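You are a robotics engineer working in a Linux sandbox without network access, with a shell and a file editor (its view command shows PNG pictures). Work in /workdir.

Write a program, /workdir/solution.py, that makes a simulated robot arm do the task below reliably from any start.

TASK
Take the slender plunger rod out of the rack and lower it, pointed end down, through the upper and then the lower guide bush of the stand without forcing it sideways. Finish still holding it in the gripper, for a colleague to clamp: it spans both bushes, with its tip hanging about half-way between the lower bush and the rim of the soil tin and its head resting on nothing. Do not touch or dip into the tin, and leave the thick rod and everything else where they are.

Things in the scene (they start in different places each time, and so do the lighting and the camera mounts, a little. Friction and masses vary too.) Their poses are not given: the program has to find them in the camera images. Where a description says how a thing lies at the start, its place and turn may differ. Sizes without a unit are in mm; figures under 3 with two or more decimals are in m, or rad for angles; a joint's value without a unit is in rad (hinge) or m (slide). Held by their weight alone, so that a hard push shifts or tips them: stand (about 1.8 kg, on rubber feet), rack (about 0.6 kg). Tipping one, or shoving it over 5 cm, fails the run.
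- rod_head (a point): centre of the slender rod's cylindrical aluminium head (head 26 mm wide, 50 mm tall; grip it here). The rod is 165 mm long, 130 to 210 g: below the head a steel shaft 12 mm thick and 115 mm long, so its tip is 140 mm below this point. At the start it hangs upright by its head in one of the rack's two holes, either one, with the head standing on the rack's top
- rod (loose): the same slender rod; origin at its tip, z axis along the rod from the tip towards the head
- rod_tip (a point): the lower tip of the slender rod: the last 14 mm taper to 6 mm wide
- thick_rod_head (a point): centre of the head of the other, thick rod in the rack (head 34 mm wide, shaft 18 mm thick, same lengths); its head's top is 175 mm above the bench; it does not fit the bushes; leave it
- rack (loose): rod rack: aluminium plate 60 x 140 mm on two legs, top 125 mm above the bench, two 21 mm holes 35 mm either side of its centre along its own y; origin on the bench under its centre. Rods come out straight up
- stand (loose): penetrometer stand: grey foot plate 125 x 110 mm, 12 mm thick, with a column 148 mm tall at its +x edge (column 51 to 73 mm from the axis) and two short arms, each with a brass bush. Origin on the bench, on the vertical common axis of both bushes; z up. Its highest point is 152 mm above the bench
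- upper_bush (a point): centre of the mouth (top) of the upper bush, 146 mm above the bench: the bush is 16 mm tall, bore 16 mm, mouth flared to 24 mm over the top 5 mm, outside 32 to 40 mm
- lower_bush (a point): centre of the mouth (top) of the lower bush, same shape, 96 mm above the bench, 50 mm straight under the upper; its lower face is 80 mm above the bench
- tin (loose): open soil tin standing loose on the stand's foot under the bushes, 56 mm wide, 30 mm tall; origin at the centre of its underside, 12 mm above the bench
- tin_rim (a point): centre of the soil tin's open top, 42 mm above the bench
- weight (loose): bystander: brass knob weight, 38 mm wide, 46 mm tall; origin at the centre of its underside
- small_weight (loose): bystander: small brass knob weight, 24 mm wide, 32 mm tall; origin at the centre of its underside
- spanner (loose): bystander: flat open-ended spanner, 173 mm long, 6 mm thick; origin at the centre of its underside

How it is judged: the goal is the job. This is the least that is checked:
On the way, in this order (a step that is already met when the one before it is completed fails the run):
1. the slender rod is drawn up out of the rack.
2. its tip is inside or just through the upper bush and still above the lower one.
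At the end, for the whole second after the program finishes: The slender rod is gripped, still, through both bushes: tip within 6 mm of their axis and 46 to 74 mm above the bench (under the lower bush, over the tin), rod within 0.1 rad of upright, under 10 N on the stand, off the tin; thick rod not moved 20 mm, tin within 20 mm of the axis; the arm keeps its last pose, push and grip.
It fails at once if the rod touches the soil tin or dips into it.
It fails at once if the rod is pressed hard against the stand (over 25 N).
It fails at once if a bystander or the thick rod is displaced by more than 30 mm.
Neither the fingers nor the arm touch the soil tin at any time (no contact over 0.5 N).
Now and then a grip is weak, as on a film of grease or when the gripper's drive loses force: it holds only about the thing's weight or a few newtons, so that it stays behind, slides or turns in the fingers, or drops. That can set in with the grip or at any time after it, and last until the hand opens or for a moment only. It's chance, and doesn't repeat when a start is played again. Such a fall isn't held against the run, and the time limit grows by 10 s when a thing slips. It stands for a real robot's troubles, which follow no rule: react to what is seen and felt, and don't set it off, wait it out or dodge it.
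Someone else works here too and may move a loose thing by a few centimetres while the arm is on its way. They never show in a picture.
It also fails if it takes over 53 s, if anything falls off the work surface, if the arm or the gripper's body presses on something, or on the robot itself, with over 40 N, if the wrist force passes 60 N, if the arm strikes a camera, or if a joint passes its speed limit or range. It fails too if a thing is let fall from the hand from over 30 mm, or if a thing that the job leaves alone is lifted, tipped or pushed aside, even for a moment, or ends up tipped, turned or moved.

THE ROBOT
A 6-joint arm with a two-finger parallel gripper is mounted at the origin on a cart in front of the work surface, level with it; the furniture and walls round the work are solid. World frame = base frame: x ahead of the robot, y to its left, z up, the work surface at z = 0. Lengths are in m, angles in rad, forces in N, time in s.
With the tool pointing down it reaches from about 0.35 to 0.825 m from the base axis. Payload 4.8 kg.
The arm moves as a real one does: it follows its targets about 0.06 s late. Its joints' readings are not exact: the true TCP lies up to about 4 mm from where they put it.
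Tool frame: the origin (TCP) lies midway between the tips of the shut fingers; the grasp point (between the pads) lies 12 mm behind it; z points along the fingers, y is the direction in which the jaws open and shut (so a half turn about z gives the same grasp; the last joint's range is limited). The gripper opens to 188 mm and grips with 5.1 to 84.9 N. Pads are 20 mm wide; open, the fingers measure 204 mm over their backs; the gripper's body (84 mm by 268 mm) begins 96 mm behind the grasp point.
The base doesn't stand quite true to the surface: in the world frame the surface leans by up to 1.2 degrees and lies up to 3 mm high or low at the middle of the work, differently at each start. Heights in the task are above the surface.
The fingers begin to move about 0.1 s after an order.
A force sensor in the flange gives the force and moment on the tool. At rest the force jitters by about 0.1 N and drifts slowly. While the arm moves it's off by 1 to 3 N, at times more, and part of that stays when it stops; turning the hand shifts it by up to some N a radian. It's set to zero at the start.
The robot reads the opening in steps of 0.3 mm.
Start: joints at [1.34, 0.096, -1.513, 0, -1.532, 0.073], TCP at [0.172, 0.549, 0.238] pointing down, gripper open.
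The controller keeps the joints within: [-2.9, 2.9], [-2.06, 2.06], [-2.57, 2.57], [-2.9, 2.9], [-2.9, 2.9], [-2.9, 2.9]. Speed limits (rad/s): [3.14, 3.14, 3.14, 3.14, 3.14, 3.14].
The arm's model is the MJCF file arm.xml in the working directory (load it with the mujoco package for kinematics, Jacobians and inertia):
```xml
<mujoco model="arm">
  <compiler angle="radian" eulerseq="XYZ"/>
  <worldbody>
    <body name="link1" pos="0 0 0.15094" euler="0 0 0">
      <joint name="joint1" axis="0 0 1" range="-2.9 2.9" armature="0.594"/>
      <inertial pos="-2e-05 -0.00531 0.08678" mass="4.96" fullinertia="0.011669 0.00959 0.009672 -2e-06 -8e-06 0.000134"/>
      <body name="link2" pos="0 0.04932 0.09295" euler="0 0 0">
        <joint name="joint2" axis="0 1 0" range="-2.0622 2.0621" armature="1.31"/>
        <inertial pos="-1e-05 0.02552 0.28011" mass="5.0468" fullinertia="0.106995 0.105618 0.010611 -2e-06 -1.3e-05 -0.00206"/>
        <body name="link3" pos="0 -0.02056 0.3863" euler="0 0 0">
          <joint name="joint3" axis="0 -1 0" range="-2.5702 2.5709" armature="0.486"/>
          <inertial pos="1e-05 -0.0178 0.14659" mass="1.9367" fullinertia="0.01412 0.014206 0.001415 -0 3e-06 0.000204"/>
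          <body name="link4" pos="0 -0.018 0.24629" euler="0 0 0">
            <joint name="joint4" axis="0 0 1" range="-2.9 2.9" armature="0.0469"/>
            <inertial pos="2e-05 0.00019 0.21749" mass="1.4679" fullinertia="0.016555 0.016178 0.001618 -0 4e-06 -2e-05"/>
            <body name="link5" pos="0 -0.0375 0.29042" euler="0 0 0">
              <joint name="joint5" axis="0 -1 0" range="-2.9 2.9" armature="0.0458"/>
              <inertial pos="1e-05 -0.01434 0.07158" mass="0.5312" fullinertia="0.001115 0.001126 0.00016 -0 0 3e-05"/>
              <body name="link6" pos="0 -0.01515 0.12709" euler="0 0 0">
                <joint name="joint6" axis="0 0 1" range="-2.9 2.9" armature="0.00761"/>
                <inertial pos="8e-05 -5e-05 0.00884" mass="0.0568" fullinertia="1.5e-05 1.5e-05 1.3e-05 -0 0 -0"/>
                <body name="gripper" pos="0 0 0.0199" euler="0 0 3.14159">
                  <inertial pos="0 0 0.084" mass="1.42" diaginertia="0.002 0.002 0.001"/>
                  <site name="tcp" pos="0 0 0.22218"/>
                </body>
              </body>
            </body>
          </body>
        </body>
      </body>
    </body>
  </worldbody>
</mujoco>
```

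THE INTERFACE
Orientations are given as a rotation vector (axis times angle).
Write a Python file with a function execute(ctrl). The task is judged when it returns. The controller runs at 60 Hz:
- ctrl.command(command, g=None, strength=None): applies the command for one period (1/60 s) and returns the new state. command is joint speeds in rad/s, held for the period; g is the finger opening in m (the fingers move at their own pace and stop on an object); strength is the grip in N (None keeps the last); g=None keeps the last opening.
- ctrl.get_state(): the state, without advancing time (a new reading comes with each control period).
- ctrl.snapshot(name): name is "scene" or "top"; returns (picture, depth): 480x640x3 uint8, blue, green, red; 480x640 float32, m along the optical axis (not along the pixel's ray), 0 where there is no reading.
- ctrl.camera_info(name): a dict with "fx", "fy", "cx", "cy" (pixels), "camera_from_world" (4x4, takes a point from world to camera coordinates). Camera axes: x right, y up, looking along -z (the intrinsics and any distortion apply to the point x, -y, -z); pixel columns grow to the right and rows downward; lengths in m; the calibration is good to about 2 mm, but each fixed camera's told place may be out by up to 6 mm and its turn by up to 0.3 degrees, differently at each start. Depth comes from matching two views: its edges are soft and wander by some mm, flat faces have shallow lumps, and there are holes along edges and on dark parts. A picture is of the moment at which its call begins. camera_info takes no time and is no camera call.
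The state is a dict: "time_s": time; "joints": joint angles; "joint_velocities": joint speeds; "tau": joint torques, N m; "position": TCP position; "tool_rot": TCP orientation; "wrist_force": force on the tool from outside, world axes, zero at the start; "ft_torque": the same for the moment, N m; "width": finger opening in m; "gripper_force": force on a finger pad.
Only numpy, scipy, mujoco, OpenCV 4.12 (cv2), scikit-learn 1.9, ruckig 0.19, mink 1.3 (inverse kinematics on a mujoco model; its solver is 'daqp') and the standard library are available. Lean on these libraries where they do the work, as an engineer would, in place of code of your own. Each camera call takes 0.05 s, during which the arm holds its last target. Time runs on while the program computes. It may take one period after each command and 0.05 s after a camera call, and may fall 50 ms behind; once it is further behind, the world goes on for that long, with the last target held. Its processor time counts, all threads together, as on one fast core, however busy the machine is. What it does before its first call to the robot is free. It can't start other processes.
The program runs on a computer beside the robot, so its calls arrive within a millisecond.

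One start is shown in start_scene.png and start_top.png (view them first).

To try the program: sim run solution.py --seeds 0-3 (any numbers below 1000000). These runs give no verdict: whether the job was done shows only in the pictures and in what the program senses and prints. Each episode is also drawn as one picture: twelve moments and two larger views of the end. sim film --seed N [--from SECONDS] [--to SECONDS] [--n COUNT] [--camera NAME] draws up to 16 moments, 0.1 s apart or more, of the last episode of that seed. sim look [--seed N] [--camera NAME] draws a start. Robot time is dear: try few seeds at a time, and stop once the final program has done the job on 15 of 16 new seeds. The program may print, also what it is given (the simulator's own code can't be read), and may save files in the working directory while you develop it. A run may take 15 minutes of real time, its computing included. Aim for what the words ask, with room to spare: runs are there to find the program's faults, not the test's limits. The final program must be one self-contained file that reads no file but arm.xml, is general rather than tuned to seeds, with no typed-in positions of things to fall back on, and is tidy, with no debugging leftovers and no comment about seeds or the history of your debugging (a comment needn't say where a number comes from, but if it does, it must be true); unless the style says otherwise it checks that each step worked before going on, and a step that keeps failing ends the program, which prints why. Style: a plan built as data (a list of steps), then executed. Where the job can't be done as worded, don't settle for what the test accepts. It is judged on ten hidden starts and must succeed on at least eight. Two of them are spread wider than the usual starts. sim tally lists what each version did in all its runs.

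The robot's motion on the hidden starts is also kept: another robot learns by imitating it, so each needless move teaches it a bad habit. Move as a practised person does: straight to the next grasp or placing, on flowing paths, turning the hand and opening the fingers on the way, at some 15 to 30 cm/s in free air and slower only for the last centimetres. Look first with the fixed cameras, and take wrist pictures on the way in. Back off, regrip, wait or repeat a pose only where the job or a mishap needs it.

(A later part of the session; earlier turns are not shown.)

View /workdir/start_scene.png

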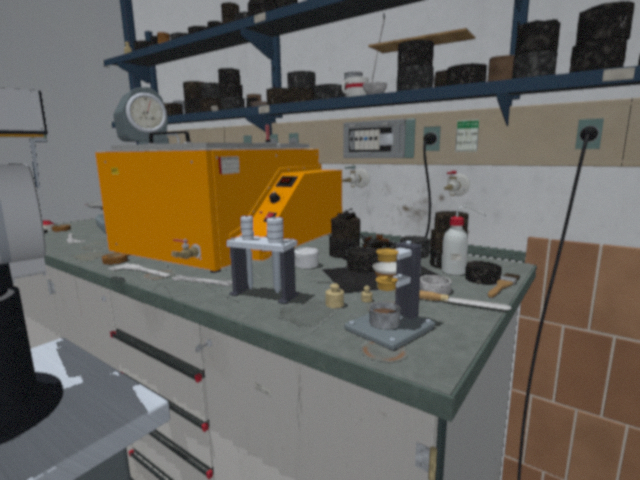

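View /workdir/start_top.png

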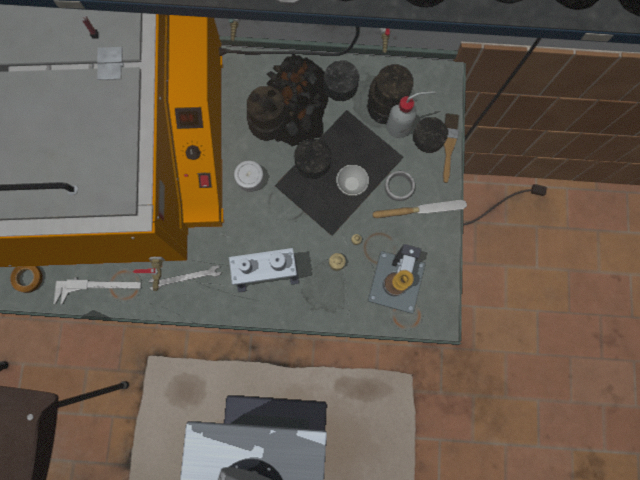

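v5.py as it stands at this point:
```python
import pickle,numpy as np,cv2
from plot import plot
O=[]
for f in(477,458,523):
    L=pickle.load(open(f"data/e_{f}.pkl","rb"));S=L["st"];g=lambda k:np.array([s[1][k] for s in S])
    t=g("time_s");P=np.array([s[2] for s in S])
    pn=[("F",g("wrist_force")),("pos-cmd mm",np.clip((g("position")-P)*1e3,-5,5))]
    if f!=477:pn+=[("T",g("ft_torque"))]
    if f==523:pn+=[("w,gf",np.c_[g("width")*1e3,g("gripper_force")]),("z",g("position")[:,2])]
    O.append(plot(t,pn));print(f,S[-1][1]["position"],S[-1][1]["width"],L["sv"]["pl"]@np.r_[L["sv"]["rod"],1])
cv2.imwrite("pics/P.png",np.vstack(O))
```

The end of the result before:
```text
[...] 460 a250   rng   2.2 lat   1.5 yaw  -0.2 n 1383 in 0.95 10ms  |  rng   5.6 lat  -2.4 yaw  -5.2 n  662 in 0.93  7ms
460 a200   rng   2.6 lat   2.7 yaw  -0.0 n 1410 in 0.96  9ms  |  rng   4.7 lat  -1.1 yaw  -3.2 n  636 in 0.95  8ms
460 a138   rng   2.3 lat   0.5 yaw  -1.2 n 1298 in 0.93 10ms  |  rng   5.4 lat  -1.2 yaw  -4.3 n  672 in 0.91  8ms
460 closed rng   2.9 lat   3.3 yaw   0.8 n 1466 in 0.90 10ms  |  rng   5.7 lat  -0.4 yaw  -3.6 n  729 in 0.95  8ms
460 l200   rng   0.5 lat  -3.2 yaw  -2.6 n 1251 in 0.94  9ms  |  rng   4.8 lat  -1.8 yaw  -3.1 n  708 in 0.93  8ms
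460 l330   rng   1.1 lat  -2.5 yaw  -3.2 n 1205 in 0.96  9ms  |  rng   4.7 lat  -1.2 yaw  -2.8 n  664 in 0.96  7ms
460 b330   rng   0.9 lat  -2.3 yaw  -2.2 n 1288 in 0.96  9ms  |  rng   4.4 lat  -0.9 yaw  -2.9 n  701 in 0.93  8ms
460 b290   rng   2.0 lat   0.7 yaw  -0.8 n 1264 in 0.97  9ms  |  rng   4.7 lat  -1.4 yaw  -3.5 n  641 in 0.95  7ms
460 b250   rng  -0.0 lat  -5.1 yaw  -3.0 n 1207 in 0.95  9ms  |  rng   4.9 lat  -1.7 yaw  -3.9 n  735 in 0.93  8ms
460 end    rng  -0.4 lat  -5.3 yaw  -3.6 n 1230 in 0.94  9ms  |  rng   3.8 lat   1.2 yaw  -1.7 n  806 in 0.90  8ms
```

```bash
cd /workdir; cat > solution.py <<'E'
"""Take the slender rod from its rack and hold it in the two bushes of the stand.

The top camera finds the rod and the bushes, and is tied to the arm by a look at
the gripper's body. The scene camera, which the arm does not block, follows the rack
and the stand if they are moved and shows how the rod sits in the fingers. Near
contact the hand gives way to sideways forces. The plan is at the end of the file.

Lengths are in m. A "height" is measured from the bench, along its normal.
"""
import os
from collections import Counter, deque, namedtuple

import cv2
import mink
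import mujoco
import numpy as np
import ruckig
from scipy import interpolate, ndimage, optimize
from scipy.spatial.transform import Rotation

DT = 1 / 60

# The rod, the rack and the stand.
ROD_LENGTH, HEAD_WIDTH = 0.165, 0.026
RACK_TOP, HEAD_TOP, HOLE_SPACING = 0.125, 0.175, 0.070
BUSH_TOP, BUSH_RADIUS, COLUMN_DISTANCE = 0.146, 0.0195, 0.062
TIP_GOAL = (0.080 + 0.042) / 2          # between the lower bush and the tin's rim

# The gripper, in the tool frame. The shell is the light-coloured cover of its body.
FLANGE = 0.222
SHELL_HALF = np.array([0.026, 0.129])
SHELL_TOP, SHELL_BOTTOM = -0.221, -0.130
BODY_MIN, BODY_MAX = np.array([-0.058, -0.134, -0.222]), np.array([0.026, 0.134, -0.108])
OPENING, GRIP_FORCE = 0.056, 60.0
GRIP_DEPTH = 0.037                      # from the head's top down to the fingertips

# Motion.
CRUISE, NEAR, THREAD = 0.28, 0.09, 0.04
ACCELERATION, JERK, TURN_RATE = 0.8, 6.0, 1.2
SERVO_LAG, TRIM_RATE = 0.06, 4.0
CLEARANCE = 0.025


class Setback(Exception):
    """A step did not work. The kind selects what is done about it."""

    def __init__(self, kind, why):
        super().__init__(why)
        self.kind = kind


def unit(v):
    return v / np.linalg.norm(v)


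def heading(angle):
    return np.stack([np.cos(angle), np.sin(angle)], -1)


def bearing(v):
    return np.arctan2(v[1], v[0])


def grid(*axes):
    return np.stack(np.meshgrid(*axes, indexing="ij"), -1)


def span(half, step):
    n = round(half / step)
    return np.arange(-n, n + 1) * step


# ---------------------------------------------------------------- seeing

class View:
    """One picture, its depth and its camera."""

    def __init__(self, picture, depth, info):
        self.colour = picture.astype(np.float32)
        self.grey = cv2.cvtColor(self.colour, cv2.COLOR_BGR2GRAY)
        self.depth = depth
        self.focal = np.array([info["fx"], -info["fy"]])
        self.centre = np.array([info["cx"], info["cy"]])
        pose = np.linalg.inv(info["camera_from_world"])
        self.axes, self.eye = pose[:3, :3], pose[:3, 3]

    def points(self, mask):
        """World points of the masked pixels."""
        v, u = np.nonzero(mask)
        rays = np.c_[(np.c_[u, v] - self.centre) / self.focal, -np.ones(len(u))]
        return rays * self.depth[mask][:, None] @ self.axes.T + self.eye

    def distance(self, points):
        """The depth that a surface at these world points would show."""
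        return (self.eye - points) @ self.axes[:, 2]

    def sample(self, image, points, mode=cv2.INTER_LINEAR):
        """The image's values at a two-dimensional array of world points."""
        local = (points - self.eye) @ self.axes
        pixels = local[..., :2] / -local[..., 2:] * self.focal + self.centre
        return cv2.remap(image, pixels.astype(np.float32), None, mode)

    def overshoot(self, points):
        """How far behind each world point the seen surface lies; NaN without a reading."""
        seen = self.sample(self.depth, points, cv2.INTER_NEAREST)
        return np.where(seen > 0, seen - self.distance(points), np.nan)


class Bench:
    """The plane of the work surface."""

    def __init__(self, cloud):
        near = cloud[(abs(cloud[:, 2]) < 0.03) & (cloud[:, 0] > 0.35)
                     & (np.hypot(cloud[:, 0], cloud[:, 1]) < 1.0)][::5]
        if len(near) < 500:
            raise Setback("unseen", "the bench is not in the picture")
        terms = np.c_[near[:, :2], np.ones(len(near))]
        keep = np.ones(len(near), bool)
        for tolerance in (0.02, 0.012, 0.008, 0.008):
            fit = np.linalg.lstsq(terms[keep], near[keep, 2], rcond=None)[0]
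            keep = abs(terms @ fit - near[:, 2]) < tolerance
        self.slope, self.level = fit[:2], fit[2]
        self.up = unit(np.r_[-self.slope, 1.0])

    def point(self, xy, height):
        foot = np.concatenate([xy, (xy @ self.slope + self.level)[..., None]], -1)
        return foot + height * self.up

    def height(self, points):
        return (points[..., 2] - self.level - points[..., :2] @ self.slope) * self.up[2]

    def foot(self, points):
        return points[..., :2] - self.height(points)[..., None] * self.up[:2]


class Overhead:
    """A top picture, searched for the things on the bench."""

    CELL = 0.002
    MAP = grid(np.arange(0.30, 0.85, CELL), np.arange(-0.60, 0.60, CELL))

    def __init__(self, view, bench=None):
        self.view = view
        valid = view.depth > 0
        self.cloud = view.points(valid)
        self.bench = bench or Bench(self.cloud)
        heights = np.zeros_like(view.depth)
        heights[valid] = self.bench.height(self.cloud)
        weights = cv2.GaussianBlur(valid.astype(np.float32), (0, 0), 1)
        self.heights = cv2.GaussianBlur(heights, (0, 0), 1) / np.maximum(weights, 1e-3)

    def at(self, image, xy, height):
        return self.view.sample(image, self.bench.point(xy, height), cv2.INTER_CUBIC)

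    def heads(self):
        """The axes of the slender and of the thick rod in the rack."""
        heights = self.at(self.heights, self.MAP, HEAD_TOP)
        raised = (heights > (RACK_TOP + HEAD_TOP) / 2).astype(np.uint8)
        count, labels, stats, centres = cv2.connectedComponentsWithStats(raised)
        areas = stats[:, cv2.CC_STAT_AREA] * self.CELL ** 2
        blobs = [(areas[i], self.MAP[0, 0] + centres[i, ::-1] * self.CELL)
                 for i in range(1, count) if 1.6e-4 < areas[i] < 18e-4
                 and abs(heights[labels == i].max() - HEAD_TOP) < 0.02]
        pairs = [(abs(np.linalg.norm(a - b) - HOLE_SPACING), a, b)
                 for small, a in blobs for large, b in blobs if small < large]
        if not pairs:
            raise Setback("unseen", "no rack with two rods is in the picture")
        _, *rough = min(pairs, key=lambda pair: pair[0])
        first, second = (self.centre_mark(xy) for xy in rough)
        if abs(np.linalg.norm(first - second) - HOLE_SPACING) > 0.008:
            raise Setback("unseen", "the two heads found do not fit the rack's holes")
        return first, second

    def centre_mark(self, rough):
        """The dark dot in the middle of a head's top."""
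        patch = rough + grid(span(0.018, 0.0005), span(0.018, 0.0005))
        grey = self.at(self.view.grey, patch, HEAD_TOP)
        dot = cv2.GaussianBlur(grey, (0, 0), 4) - cv2.GaussianBlur(grey, (0, 0), 8)
        dot[np.linalg.norm(patch - rough, axis=-1) > 0.008] = 0
        return patch.reshape(-1, 2)[dot.argmin()]

    def bush(self):
        """The axis of the bushes: a small brass patch at the upper bush's height."""
        blue, green, red = cv2.split(self.view.colour)
        brass = np.minimum(red, 1.3 * green) - blue
        is_brass = self.at(brass / (self.view.grey + 10), self.MAP, BUSH_TOP) > 0.45
        level = abs(self.at(self.heights, self.MAP, BUSH_TOP) - BUSH_TOP + 0.008) < 0.028
        score = (cv2.blur(np.float32(is_brass & level), (17, 17))
                 - 2 * cv2.blur(np.float32(is_brass), (51, 51)))
        centre = self.MAP.reshape(-1, 2)[score.argmax()]
        # The lower bush shows beyond the rim's near side, so only the far side is fitted.
        rays = heading(bearing(centre - self.view.eye[:2]) + np.radians(span(105, 7.5)))
        radii = np.arange(0.012, 0.030, 0.00025)
        for _ in range(3):
            profiles = self.at(brass, centre + rays[:, None] * radii[:, None], BUSH_TOP)
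            falls = ndimage.gaussian_filter1d(profiles, 3, axis=1, order=1)
            rim = centre + rays * radii[falls.argmin(1), None]
            fit = optimize.least_squares(
                lambda xy: np.linalg.norm(rim - xy, axis=1) - BUSH_RADIUS,
                centre, loss="cauchy", f_scale=0.0007, x_scale=0.001)
            centre = fit.x
        if score.max() < 0.05 or np.median(abs(fit.fun)) > 0.002:
            raise Setback("unseen", "no brass bush is in the picture")
        return centre

    def column(self, bush):
        """The middle of the stand's column."""
        spots = bush + COLUMN_DISTANCE * heading(np.radians(np.arange(0, 360, 2)))
        level = abs(self.at(self.heights, spots[None], BUSH_TOP)[0] - BUSH_TOP) < 0.015
        width = ndimage.gaussian_filter1d(np.float32(level), 8, mode="wrap")
        return spots[width.argmax()]


class Tracker:
    """Follows a thing in the scene camera by matching its first depth and colours."""

    def __init__(self, view, bench, origin, other_end, margin):
        self.bench, self.origin = bench, origin
        smooth = cv2.morphologyEx(view.depth, cv2.MORPH_GRADIENT, np.ones((3, 3))) < 0.025
        points = view.points(smooth & (view.depth > 0) & (view.depth < 1.4))
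        offsets, line = points[:, :2] - origin, other_end - origin
        along = np.clip(offsets @ line / (line @ line), 0, 1)
        heights = bench.height(points)
        points = points[(np.linalg.norm(offsets - along[:, None] * line, axis=1) < margin)
                        & (heights > 0.06) & (heights < HEAD_TOP + 0.01)]
        if len(points) < 100:
            raise Setback("unseen", "the scene camera cannot see the rack or the stand")
        self.points = np.random.default_rng(0).permutation(points)[:500]
        self.colours = self.tint(view, self.points[None])
        self.motion = np.zeros(3)       # shift in x and y, and turn about the origin

    @staticmethod
    def tint(view, points):
        return np.log(view.sample(view.colour, points) + 20)

    def mismatch(self, view, motions, count):
        offsets = self.points[:count, :2] - self.origin
        turn = motions[:, 2, None, None]
        shift = (offsets * (np.cos(turn) - 1) + offsets[:, ::-1] * [-1, 1] * np.sin(turn)
                 + motions[:, None, :2])
        points = self.points[:count] + np.dstack([shift, shift @ self.bench.slope])
        depth = np.nan_to_num(abs(view.overshoot(points)), nan=0.01) / 0.015
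        colour = abs(self.tint(view, points) - self.colours[:, :count]) @ np.ones(3) / 0.9
        return (np.minimum(depth, 1) + np.minimum(colour, 1)).mean(1) / 2

    def update(self, view):
        """Find the thing again, and return whether it has been moved."""
        best = self.motion
        for reach, step, turn, turn_step, count in ((0.064, 0.008, 0.3, 0.3, 60),
                                                    (0.008, 0.004, 0.24, 0.08, 160),
                                                    (0.004, 0.002, 0.08, 0.04, 300),
                                                    (0.001, 0.001, 0.02, 0.02, 500)):
            motions = best + grid(span(reach, step), span(reach, step),
                                  span(turn, turn_step)).reshape(-1, 3)
            best = motions[self.mismatch(view, motions, count).argmin()]
        before, after = self.mismatch(view, np.array([self.motion, best]), 500)
        moved = np.linalg.norm(best[:2] - self.motion[:2]) > 0.004 and after < before - 0.05
        print("   track", np.round(best * 1e3, 1), round(before, 2), round(after, 2), moved)  # DEV
        if moved:
            self.motion = best
        return moved

    @property
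    def place(self):
        return self.origin + self.motion[:2]


def edge_shift(view, centre, across, along, edges):
    """How far along `across` the shell's edges are seen from where they are expected.

    Each edge is (offset, sign), with sign +1 where the picture brightens along `across`.
    `along` holds the offsets, parallel to the edges, at which they are sampled.
    """
    shifts = span(0.016, 0.0004)
    votes = 0
    for offset, sign in edges:
        points = centre + along[:, None] + (offset + shifts)[:, None] * across
        profile = np.log(view.sample(view.grey, points, cv2.INTER_CUBIC) + 10)
        rise = sign * ndimage.gaussian_filter1d(profile, 2.5, axis=1, order=1)
        votes = votes + np.tanh(rise / 0.08).mean(0) / len(edges)
    print("   edge", round(shifts[votes.argmax()] * 1e3, 1), round(votes.max(), 2))  # DEV
    if votes.max() < 0.1:
        raise Setback("unseen", "the gripper's body is not clear in the picture")
    return shifts[votes.argmax()]


def face_shift(view, face, normal):
    """How far along its normal a face of the shell is seen from where it is expected."""
    behind = view.overshoot(face)
    shifts = behind * ((face - view.eye) @ normal) / view.distance(face)
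    shifts = shifts[abs(shifts) < 0.02]
    if len(shifts) < 15:
        raise Setback("unseen", "the gripper's body is not where the arm reports it")
    return np.median(shifts)


def hand_from_above(view, position, axes):
    """Where the top camera sees the TCP."""
    x, y, z = axes.T
    top = position + SHELL_TOP * z
    face = top + grid(span(0.014, 0.002), span(0.118, 0.002)) @ axes.T[:2]
    top = top + face_shift(view, face, z) * z
    half_x, half_y = SHELL_HALF
    top = top + x * edge_shift(view, top, x, np.outer(span(0.115, 0.003), y),
                               [(-half_x, 1), (half_x, -1)])
    top = top + y * edge_shift(view, top, y, np.outer(span(0.020, 0.002), x),
                               [(-half_y, 1), (half_y, -1)])
    return top - SHELL_TOP * z


def hand_from_side(view, position, axes):
    """Where the scene camera sees the TCP."""
    x, y, z = axes.T
    lever = np.sign((view.eye - position) @ x) * SHELL_HALF[0] * x + SHELL_BOTTOM * z
    edge = position + lever
    face = edge + grid(span(0.11, 0.004), np.arange(-0.05, -0.01, 0.004)) @ axes.T[1:]
    edge = edge + face_shift(view, face, x) * x
    edge = edge + z * edge_shift(view, edge, z, np.outer(span(0.11, 0.004), y), [(0, -1)])
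    edge = edge + y * edge_shift(view, edge, y, np.outer(np.arange(-0.04, -0.005, 0.002), z),
                                 [(-SHELL_HALF[1], 1), (SHELL_HALF[1], -1)])
    return edge - lever


def grip_depth(view, position, axes):
    """How far above the fingertips the head's top is, or None if there is no head."""
    tcp = hand_from_side(view, position, axes)
    levels = np.arange(-0.01, 0.075, 0.001)
    points = tcp + grid(span(0.005, 0.002), -levels) @ axes.T[1:]
    solid = (abs(view.overshoot(points) + 0.005) < 0.025).mean(0)
    step = ndimage.gaussian_filter1d(solid, 2, order=1)
    return levels[step.argmin()] if solid.sum() > 8 else None


# ---------------------------------------------------------------- moving

class Path:
    """A smooth curve along a list of control points, measured by its length."""

    def __init__(self, controls):
        degree = min(2, len(controls) - 1)
        inner = np.linspace(0, 1, len(controls) - degree + 1)
        knots = np.r_[np.zeros(degree), inner, np.ones(degree)]
        points = interpolate.BSpline(knots, np.array(controls), degree)(np.linspace(0, 1, 600))
        marks = np.r_[0, np.cumsum(np.linalg.norm(np.diff(points, axis=0), axis=1) + 1e-9)]
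        self.length = marks[-1]
        self.at = interpolate.make_interp_spline(marks, points, k=1)


def turned(start, end, share):
    """The orientation at a share of the way, eased in and out."""
    share = np.clip(share, 0, 1)
    whole = Rotation.from_matrix(end @ start.T).as_rotvec()
    return Rotation.from_rotvec(whole * share ** 2 * (3 - 2 * share)).as_matrix() @ start


class Arm:
    """Drives the TCP along paths, and reads the fingers, the wrist and the cameras."""

    def __init__(self, ctrl):
        self.ctrl = ctrl
        self.state = ctrl.get_state()
        beside = os.path.join(os.path.dirname(os.path.abspath(__file__)), "arm.xml")
        model = mujoco.MjModel.from_xml_path(beside if os.path.exists(beside) else "arm.xml")
        self.joints = mink.Configuration(model, self.state["joints"])
        self.task = mink.FrameTask("tcp", "site", position_cost=1.0, orientation_cost=0.3)
        self.limits = [mink.ConfigurationLimit(model),
                       mink.VelocityLimit(model, {f"joint{i}": 2.2 for i in range(1, 7)})]
        self.position, self.axes = self.measured()
        self.velocity = np.zeros(3)
        self.opening, self.strength = None, GRIP_FORCE
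        self.targets = deque([np.r_[self.state["time_s"], self.joints.q]], maxlen=10)
        self.wrenches = deque([self.wrench()], maxlen=20)
        self.zero = np.zeros(6)

    def measured(self):
        return (np.array(self.state["position"]),
                Rotation.from_rotvec(self.state["tool_rot"]).as_matrix())

    def wrench(self):
        return np.r_[self.state["wrist_force"], self.state["ft_torque"]]

    def look(self, camera):
        """A picture, with the TCP's position and axes at that moment."""
        pose = self.measured()
        view = View(*self.ctrl.snapshot(camera), self.ctrl.camera_info(camera))
        self.state = self.ctrl.get_state()
        self.targets.append(np.r_[self.state["time_s"], self.joints.q])
        return view, *pose

    def tick(self, position, axes):
        """Aim at a pose for one period, trimming out the servos' standing error."""
        self.task.set_target(mink.SE3.from_rotation_and_translation(
            mink.SO3.from_matrix(axes), position))
        speeds = mink.solve_ik(self.joints, [self.task], DT, "daqp", 1e-8, limits=self.limits)
        self.joints.integrate_inplace(speeds, DT)
        times, *angles = np.array(self.targets).T
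        due = np.array([np.interp(self.state["time_s"] - SERVO_LAG, times, a) for a in angles])
        trim = TRIM_RATE * np.clip(due - self.state["joints"], -0.01, 0.01)
        self.state = self.ctrl.command(speeds + trim, g=self.opening, strength=self.strength)
        self.targets.append(np.r_[self.state["time_s"], self.joints.q])
        self.wrenches.append(self.wrench())
        self.velocity = (position - self.position) / DT
        self.position, self.axes = position, axes

    def tare(self):
        self.zero = np.median(self.wrenches, axis=0)

    def load(self):
        """Force and moment since the last tare, without single-reading spikes."""
        return np.median(list(self.wrenches)[-3:], axis=0) - self.zero

    def side_force(self, below_tcp):
        """The level force at a contact under the TCP, from the moment, which drifts less."""
        moment = self.load()[3:]
        return np.array([-moment[1], moment[0], 0]) / (FLANGE + below_tcp)

    def give_way(self, below_tcp):
        """One period's step away from a sideways contact."""
        force = self.side_force(below_tcp)
        size = np.linalg.norm(force) + 1e-9
        return force / size * np.clip(0.005 * (size - 0.3), 0, 0.025) * DT

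    def follow(self, controls, speed, axes=None, end_speed=0.0, watch=None):
        """Move along a path, carrying on from the present speed and turning on the way.

        `watch` is called every period; it may raise, or return a sideways step.
        """
        path = Path([self.position, *controls])
        start, end = self.axes, self.axes if axes is None else axes
        angle = Rotation.from_matrix(end @ start.T).magnitude()
        speed = min(speed, TURN_RATE * path.length / (1.5 * angle + 1e-9))
        goal = ruckig.InputParameter(1)
        goal.current_position, goal.target_position = [0.0], [path.length]
        goal.current_velocity = [np.linalg.norm(self.velocity)]
        goal.target_velocity = [min(end_speed, speed)]
        goal.max_velocity, goal.max_acceleration, goal.max_jerk = [speed], [ACCELERATION], [JERK]
        timing = ruckig.Trajectory(1)
        ruckig.Ruckig(1).calculate(goal, timing)
        aside = np.zeros(3)
        for time in np.linspace(0, timing.duration, max(round(timing.duration / DT), 1) + 1)[1:]:
            done = np.clip(timing.at_time(time)[0][0], 0, path.length)
            if watch:
                aside = aside + watch()
            self.tick(path.at(done) + aside, turned(start, end, done / path.length))
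        if not end_speed:
            self.velocity = np.zeros(3)

    def brake(self, rate=2.0):
        """Come to rest in a straight line."""
        velocity = self.velocity
        count = int(np.linalg.norm(velocity) / rate / DT) + 1
        for share in np.linspace(1, 0, count + 1)[1:]:
            self.tick(self.position + velocity * share * DT, self.axes)

    def hold(self, seconds, watch=None):
        for _ in range(round(seconds / DT)):
            self.tick(self.position + (watch() if watch else 0), self.axes)
        self.velocity = np.zeros(3)


# ---------------------------------------------------------------- the job

class Job:
    """What is known about the scene, and the steps of the plan."""

    def __init__(self, ctrl):
        self.arm = Arm(ctrl)
        self.bench = self.obstacles = self.scene_eye = None
        self.rack = self.stand = None   # trackers, with origins on the rod's and bushes' axes
        self.offset = np.zeros(3)       # from the top camera's world to the arm's
        self.hang = ROD_LENGTH - GRIP_DEPTH     # from the TCP down to the rod's tip
        self.in_hand = np.zeros(2)

    def above(self, xy, height):
        return self.bench.point(xy, height) + self.offset

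    def height(self):
        return self.bench.height(self.arm.position - self.offset)

    def raised(self, height):
        """The point straight above or below the TCP at a height."""
        return self.arm.position + (height - self.height()) * self.bench.up

    def clearance(self, position, axes):
        """The gap between the gripper's body and the tall things round the work."""
        local = (self.obstacles + self.offset - position) @ axes
        outside = np.maximum(np.maximum(BODY_MIN - local, local - BODY_MAX), 0)
        return np.linalg.norm(outside, axis=1).min(initial=1.0)

    def hand_axes(self, xy, lowest):
        """A downward hand that has room, as nearly face-on to the scene camera as can be."""
        face_on, up = bearing(xy - self.scene_eye[:2]) - np.pi / 2, self.bench.up
        for turn in sorted(np.radians(span(60, 5)), key=abs):
            x = unit(np.cross(up, np.r_[heading(face_on + turn), 0]))
            axes = np.c_[x, np.cross(x, up), -up]
            if all(self.clearance(self.above(xy, lowest + rise), axes) > CLEARANCE
                   for rise in (0, 0.05, 0.1)):
                return axes
        raise Setback("hopeless", "there is no room for the gripper's body")

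    def fly(self, route, axes, end_speed, watch=None):
        """Follow the lowest route(lift) on which the gripper's body has room."""
        for lift in np.arange(0, 0.2, 0.02):
            path = Path([self.arm.position, *route(lift)])
            if all(self.clearance(path.at(share * path.length),
                                  turned(self.arm.axes, axes, share)) > CLEARANCE - 0.005
                   for share in np.linspace(0.1, 1, 19)):
                return self.arm.follow(route(lift), CRUISE, axes, end_speed, watch)
        raise Setback("hopeless", "there is no free way for the gripper's body")

    def survey(self):
        top = Overhead(self.arm.look("top")[0])
        (rod, thick), bush = top.heads(), top.bush()
        self.bench = top.bench
        tall = top.cloud[self.bench.height(top.cloud) > HEAD_TOP + 0.03]
        tall = tall[(tall[:, 0] > 0.35) & (np.hypot(tall[:, 0], tall[:, 1]) < 0.95)]
        self.obstacles = tall[::max(1, len(tall) // 1500)]
        scene = self.arm.look("scene")[0]
        self.scene_eye = scene.eye
        self.rack = Tracker(scene, self.bench, rod, thick, 0.055)
        self.stand = Tracker(scene, self.bench, bush, top.column(bush), 0.035)
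        print("   rod", np.round(rod * 1e3), "thick", np.round(thick * 1e3), "bush", np.round(bush * 1e3))  # DEV

    def reach(self):
        """Swing round the base to just above the head."""
        rod, start = self.rack.place, self.arm.position
        middle = heading((bearing(start) + bearing(rod)) / 2)
        chord = (start[:2] + rod) / 2
        via = chord + middle * 2 * max(0.0, 0.43 - chord @ middle)
        self.arm.opening = OPENING
        self.fly(lambda lift: [self.above(via, 0.27 + lift), self.above(rod, 0.28 + lift),
                               self.above(rod, 0.225), self.above(rod, 0.215)],
                 self.hand_axes(rod, HEAD_TOP - GRIP_DEPTH), end_speed=0.06)

    def sight_rod(self):
        """Tie the top camera to the arm, and see whether the rack is still in its place."""
        view, position, axes = self.arm.look("top")
        self.offset = position - hand_from_above(view, position, axes)
        print("   offset", np.round(self.offset * 1e3, 1))  # DEV
        self.arm.follow([self.raised(self.height() - 0.006)], NEAR, end_speed=0.06)
        if self.rack.update(self.arm.look("scene")[0]):
            raise Setback("rack moved", "the rack has been moved")

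    def shift_to_rod(self):
        rod = self.rack.place
        self.arm.brake()
        self.arm.follow([self.above(rod, self.height() + 0.01), self.above(rod, 0.21)], CRUISE,
                        self.hand_axes(rod, HEAD_TOP - GRIP_DEPTH))

    def lower_fingers(self):
        arm, rod = self.arm, self.rack.place
        arm.tare()

        def watch():
            if arm.load()[2] > 5 or np.linalg.norm(arm.side_force(0)) > 3:
                raise Setback("hopeless", "the fingers met something on the way to the head")
            return 0

        arm.follow([self.raised(self.height() - 0.008), self.above(rod, HEAD_TOP + 0.005),
                    self.above(rod, HEAD_TOP - 0.01), self.above(rod, HEAD_TOP - GRIP_DEPTH)],
                   NEAR, watch=watch)

    def grip(self):
        arm = self.arm
        arm.opening = 0.0
        for _ in range(round(1.0 / DT)):
            arm.hold(DT, lambda: arm.give_way(-0.02))
            if arm.state["gripper_force"] > GRIP_FORCE / 2:
                break
        arm.hold(0.05, lambda: arm.give_way(-0.02))
        self.check_grip()
        self.hang = self.height() - (HEAD_TOP - ROD_LENGTH)
        self.in_hand = self.rack.place - self.bench.foot(arm.position - self.offset)
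        self.in_hand *= 0

    def check_grip(self):
        if abs(self.arm.state["width"] - HEAD_WIDTH) > 0.004:
            raise Setback("hopeless", "the head is not between the fingers")
        return 0

    def draw(self):
        arm = self.arm

        def watch():
            self.check_grip()
            return arm.give_way(self.height() - RACK_TOP)

        arm.follow([self.raised(RACK_TOP + 0.005 + self.hang)], 0.18, end_speed=0.18, watch=watch)

    def carry(self):
        bush, hang = self.stand.place, self.hang
        self.fly(lambda lift: [self.raised(0.165 + hang), self.raised(0.225 + hang + lift),
                               self.above(bush, 0.225 + hang + lift),
                               self.above(bush, 0.182 + hang), self.above(bush, 0.176 + hang)],
                 self.hand_axes(bush, TIP_GOAL + hang), end_speed=0.06, watch=self.check_grip)

    def sight_bush(self):
        view, position, axes = self.arm.look("scene")
        print("   depth", grip_depth(view, position, axes))  # DEV
        if self.stand.update(view):
            raise Setback("stand moved", "the stand has been moved")

    def shift_to_bush(self):
        bush = self.stand.place
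        self.arm.brake()
        self.arm.follow([self.above(bush, self.height() + 0.01),
                         self.above(bush, 0.176 + self.hang)], CRUISE,
                        self.hand_axes(bush, TIP_GOAL + self.hang), watch=self.check_grip)

    def thread(self):
        arm, hang = self.arm, self.hang
        arm.follow([self.raised(BUSH_TOP + 0.006 + hang)], NEAR, end_speed=THREAD)
        arm.tare()

        def watch():
            self.check_grip()
            if arm.load()[2] > 5 or np.linalg.norm(arm.side_force(hang)) > 5:
                raise Setback("hopeless", "the rod is blocked")
            return arm.give_way(self.height() - BUSH_TOP)

        arm.follow([self.raised(BUSH_TOP - 0.018 + hang)], THREAD, end_speed=THREAD, watch=watch)
        arm.follow([self.raised(TIP_GOAL + hang)], 0.06, watch=watch)
        arm.hold(0.2, watch)

    def confirm(self):
        view, position, axes = self.arm.look("scene")
        print("   depth", grip_depth(view, position, axes), self.arm.side_force(0.05))  # DEV
        self.stand.update(view)


# ---------------------------------------------------------------- the plan

PICK = [Job.lower_fingers, Job.grip, Job.draw]
INSERT = [Job.thread, Job.confirm]
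PLACE = [Job.carry, Job.sight_bush, *INSERT]
PLAN = [Job.survey, Job.reach, Job.sight_rod, *PICK, *PLACE]

RECOVERIES = {
    "rack moved": [Job.shift_to_rod, Job.sight_rod, *PICK, *PLACE],
    "stand moved": [Job.shift_to_bush, Job.sight_bush, *INSERT],
}


def execute(ctrl):
    job, steps, setbacks = Job(ctrl), deque(PLAN), Counter()
    while steps:
        step = steps.popleft()
        print(f"{job.arm.state['time_s']:.2f} {step.__name__}")  # DEV
        try:
            step(job)
        except Setback as setback:
            print(f"{step.__name__}: {setback}")
            setbacks[setback.kind] += 1
            if setback.kind not in RECOVERIES or setbacks[setback.kind] > 3:
                print("Stopped.")
                return
            steps = deque(RECOVERIES[setback.kind])
    print("Done.")
E
cat > tail.py <<'E'

_run=execute
def execute(ctrl):
    import pickle,time
    L=dict(st=[],pics=[],info={n:ctrl.camera_info(n) for n in("top","scene")})
    class W:
        def get_state(s): return ctrl.get_state()
        def camera_info(s,n): return ctrl.camera_info(n)
        def snapshot(s,n):
            st=ctrl.get_state();r=ctrl.snapshot(n);L["pics"].append(("",n,st,*r));return r
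        def command(s,c,g=None,strength=None):
            st=ctrl.command(c,g=g,strength=strength);a=A[0];L["st"].append((np.array(c),st,a.position.copy(),a.joints.q.copy()));return st
    A=[];init=Arm.__init__
    def ini(s,c): A.append(s);init(s,c)
    Arm.__init__=ini
    try:_run(W())
    finally:
        W().snapshot("scene");W().snapshot("top")
        name="/workdir/data/r_%d.pkl"%(time.time()*1000%1e8);pickle.dump(L,open(name,"wb"));print(name)
E
cat > run.sh <<'E'
cat solution.py tail.py > dev.py; sim run dev.py --seeds $1 > last.txt; cat last.txt >> all.txt
python - <<'P'
import re,os
t=open("last.txt").read()
for m in re.finditer(r"seed (\d+): .*?(/workdir/data/r_\d+.pkl)",t,re.S): os.rename(m[2],f"data/run{m[1]}.pkl")
print("\n".join(l for l in t.split("\n") if ".pkl" not in l and "drawn, pic" not in l).replace("(forces smoothed over 0.04 s; joint_speed as a share of its limit)",""))
P
E
cat > t1.py <<'E'
import pickle,time,numpy as np,solution as S
np.set_printoptions(precision=1,suppress=True,linewidth=200)
import builtins
for f in(477,458,523,460):
    L=pickle.load(open(f"data/e_{f}.pkl","rb"));P=L["pics"];t=time.time()
    top=S.Overhead(S.View(*P[0][3:],L["info"]["top"]));(rod,th),b=top.heads(),top.bush();t1=time.time()
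    sc=S.View(*P[1][3:],L["info"]["scene"]);T=[S.Tracker(sc,top.bench,rod,th,.055),S.Tracker(sc,top.bench,b,top.column(b),.035)]
    print(f,t1-t,time.time()-t1,len(T[0].points),len(T[1].points))
    for tag,n,s,im,dep in P[2:]:
        v=S.View(im,dep,L["info"][n]);R=S.Rotation.from_rotvec(s["tool_rot"]).as_matrix();p=s["position"];t=time.time()
        if n=="top":print(tag,"TOP",(S.hand_from_above(v,p,R)-p)*1e3);continue
        if tag not in("a200","closed","b290","end"):continue
        for k in T:k.motion=np.random.uniform(-1,1,3)*[.04,.04,.3];k.update(v)
        print(tag,S.grip_depth(v,p,R),round(time.time()-t,3))
E
OMP_NUM_THREADS=1 python t1.py | tr '\n' '|' | sed 's/|   / /g' | tr '|' '\n'
```

```text
477 0.07045459747314453 0.0359804630279541 500 473 edge 2.0 0.21 edge 2.0 0.76
a250 TOP [ 2.6 -1.   1.5] track [ -0.4  -0.4 -21.7] 0.76 0.19 True track [ 0.1  0.4 -6.1] 0.88 0.12 True edge -2.8 0.71 edge 6.0 0.83
a200 None 0.025
458 0.04831671714782715 0.030030012130737305 500 500 edge 1.6 0.44 edge -5.2 0.62
a250 TOP [-2.8  4.7 -3.7] track [  0.7  -0.2 -15. ] 0.43 0.13 True track [ 0.8  0.7 -3. ] 0.88 0.16 True edge 1.2 0.7 edge 3.6 0.75
a200 None 0.023 edge 1.6 0.42 edge -5.2 0.59
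a138 TOP [-2.8  4.7 -4.1] track [-0.2 -0.7  0.7] 0.55 0.1 True track [ 0.1 -0.3 18.7] 0.9 0.12 True edge 0.8 0.68 edge 3.6 0.72
closed 0.03699999999999996 0.022 edge -0.4 0.34 edge -4.4 0.82
b330 TOP [-2.6  3.6 -4.5] track [  0.2  -0.3 -10. ] 0.77 0.21 True track [ 0.5 -0.1 17.3] 0.75 0.2 True edge 2.0 0.86 edge 4.0 0.87
b290 0.031999999999999966 0.023 track [-1.   0.1 11. ] 0.69 0.21 True track [  1.2   0.6 -15.4] 0.91 0.25 True edge 2.0 0.84 edge 4.0 0.86
end 0.03499999999999996 0.023
523 0.04243826866149902 0.029453754425048828 500 447 edge 3.2 0.34 edge 2.8 0.78
a250 TOP [ 4.2 -0.6  2.7] track [-0.2  0.9 13.3] 0.77 0.2 True track [-0.6 -0.5 13.9] 0.7 0.14 True edge 1.6 0.7 edge -2.4 0.81
a200 None 0.024 edge 3.2 0.34 edge 2.8 0.77
a138 TOP [ 4.2 -0.6  3. ] track [-0.1  0.1  6.9] 0.58 0.21 True track [-0.6 -0.7 35.3] 0.8 0.14 True edge 1.2 0.68 edge -2.8 0.8
closed 0.030999999999999965 0.023 edge 2.8 0.43 edge 4.4 0.58
b330 TOP [ 5.1 -0.9  3.4] track [-0.4  0.7 17. ] 0.67 0.26 True track [  0.5   0.2 -11.1] 0.7 0.13 True edge 1.2 0.74 edge -2.0 0.78
b290 0.03399999999999996 0.023 track [-0.2  1.   5.5] 0.77 0.27 True track [ 0.6 -0.6 12.5] 0.78 0.15 True edge 0.4 0.67 edge -2.8 0.72
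end 0.03299999999999996 0.024
460 0.041588783264160156 0.028963088989257812 500 500 edge -2.0 0.47 edge 4.8 0.67
a250 TOP [ 1.9 -4.9 -0.8] track [-0.7  0.4 -0.2] 0.69 0.2 True track [-0.8 -0.4 13.3] 0.87 0.15 True edge 2.0 0.7 edge -2.8 0.75
a200 None 0.022 edge -2.8 0.46 edge 4.4 0.59
a138 TOP [ 1.  -5.1 -2.1] track [-0.7 -0.1  1.9] 0.72 0.22 True track [  0.2  -0.  -10.7] 0.75 0.13 True edge 1.6 0.65 edge -2.4 0.74
closed 0.03699999999999996 0.022 edge -0.8 0.43 edge 5.2 0.76
b330 TOP [ 1.9 -4.9  0.5] track [ 0.2 -0.2  8.4] 0.7 0.25 True track [-0.5 -0.3 15.9] 0.45 0.2 True edge 1.6 0.83 edge -2.4 0.79
b290 0.024999999999999967 0.023 track [ 0.5  0.2 -3. ] 0.77 0.25 True track [-1.  -0.5 12.3] 0.92 0.19 True edge 1.6 0.71 edge -2.8 0.79
end 0.02699999999999997 0.022
```

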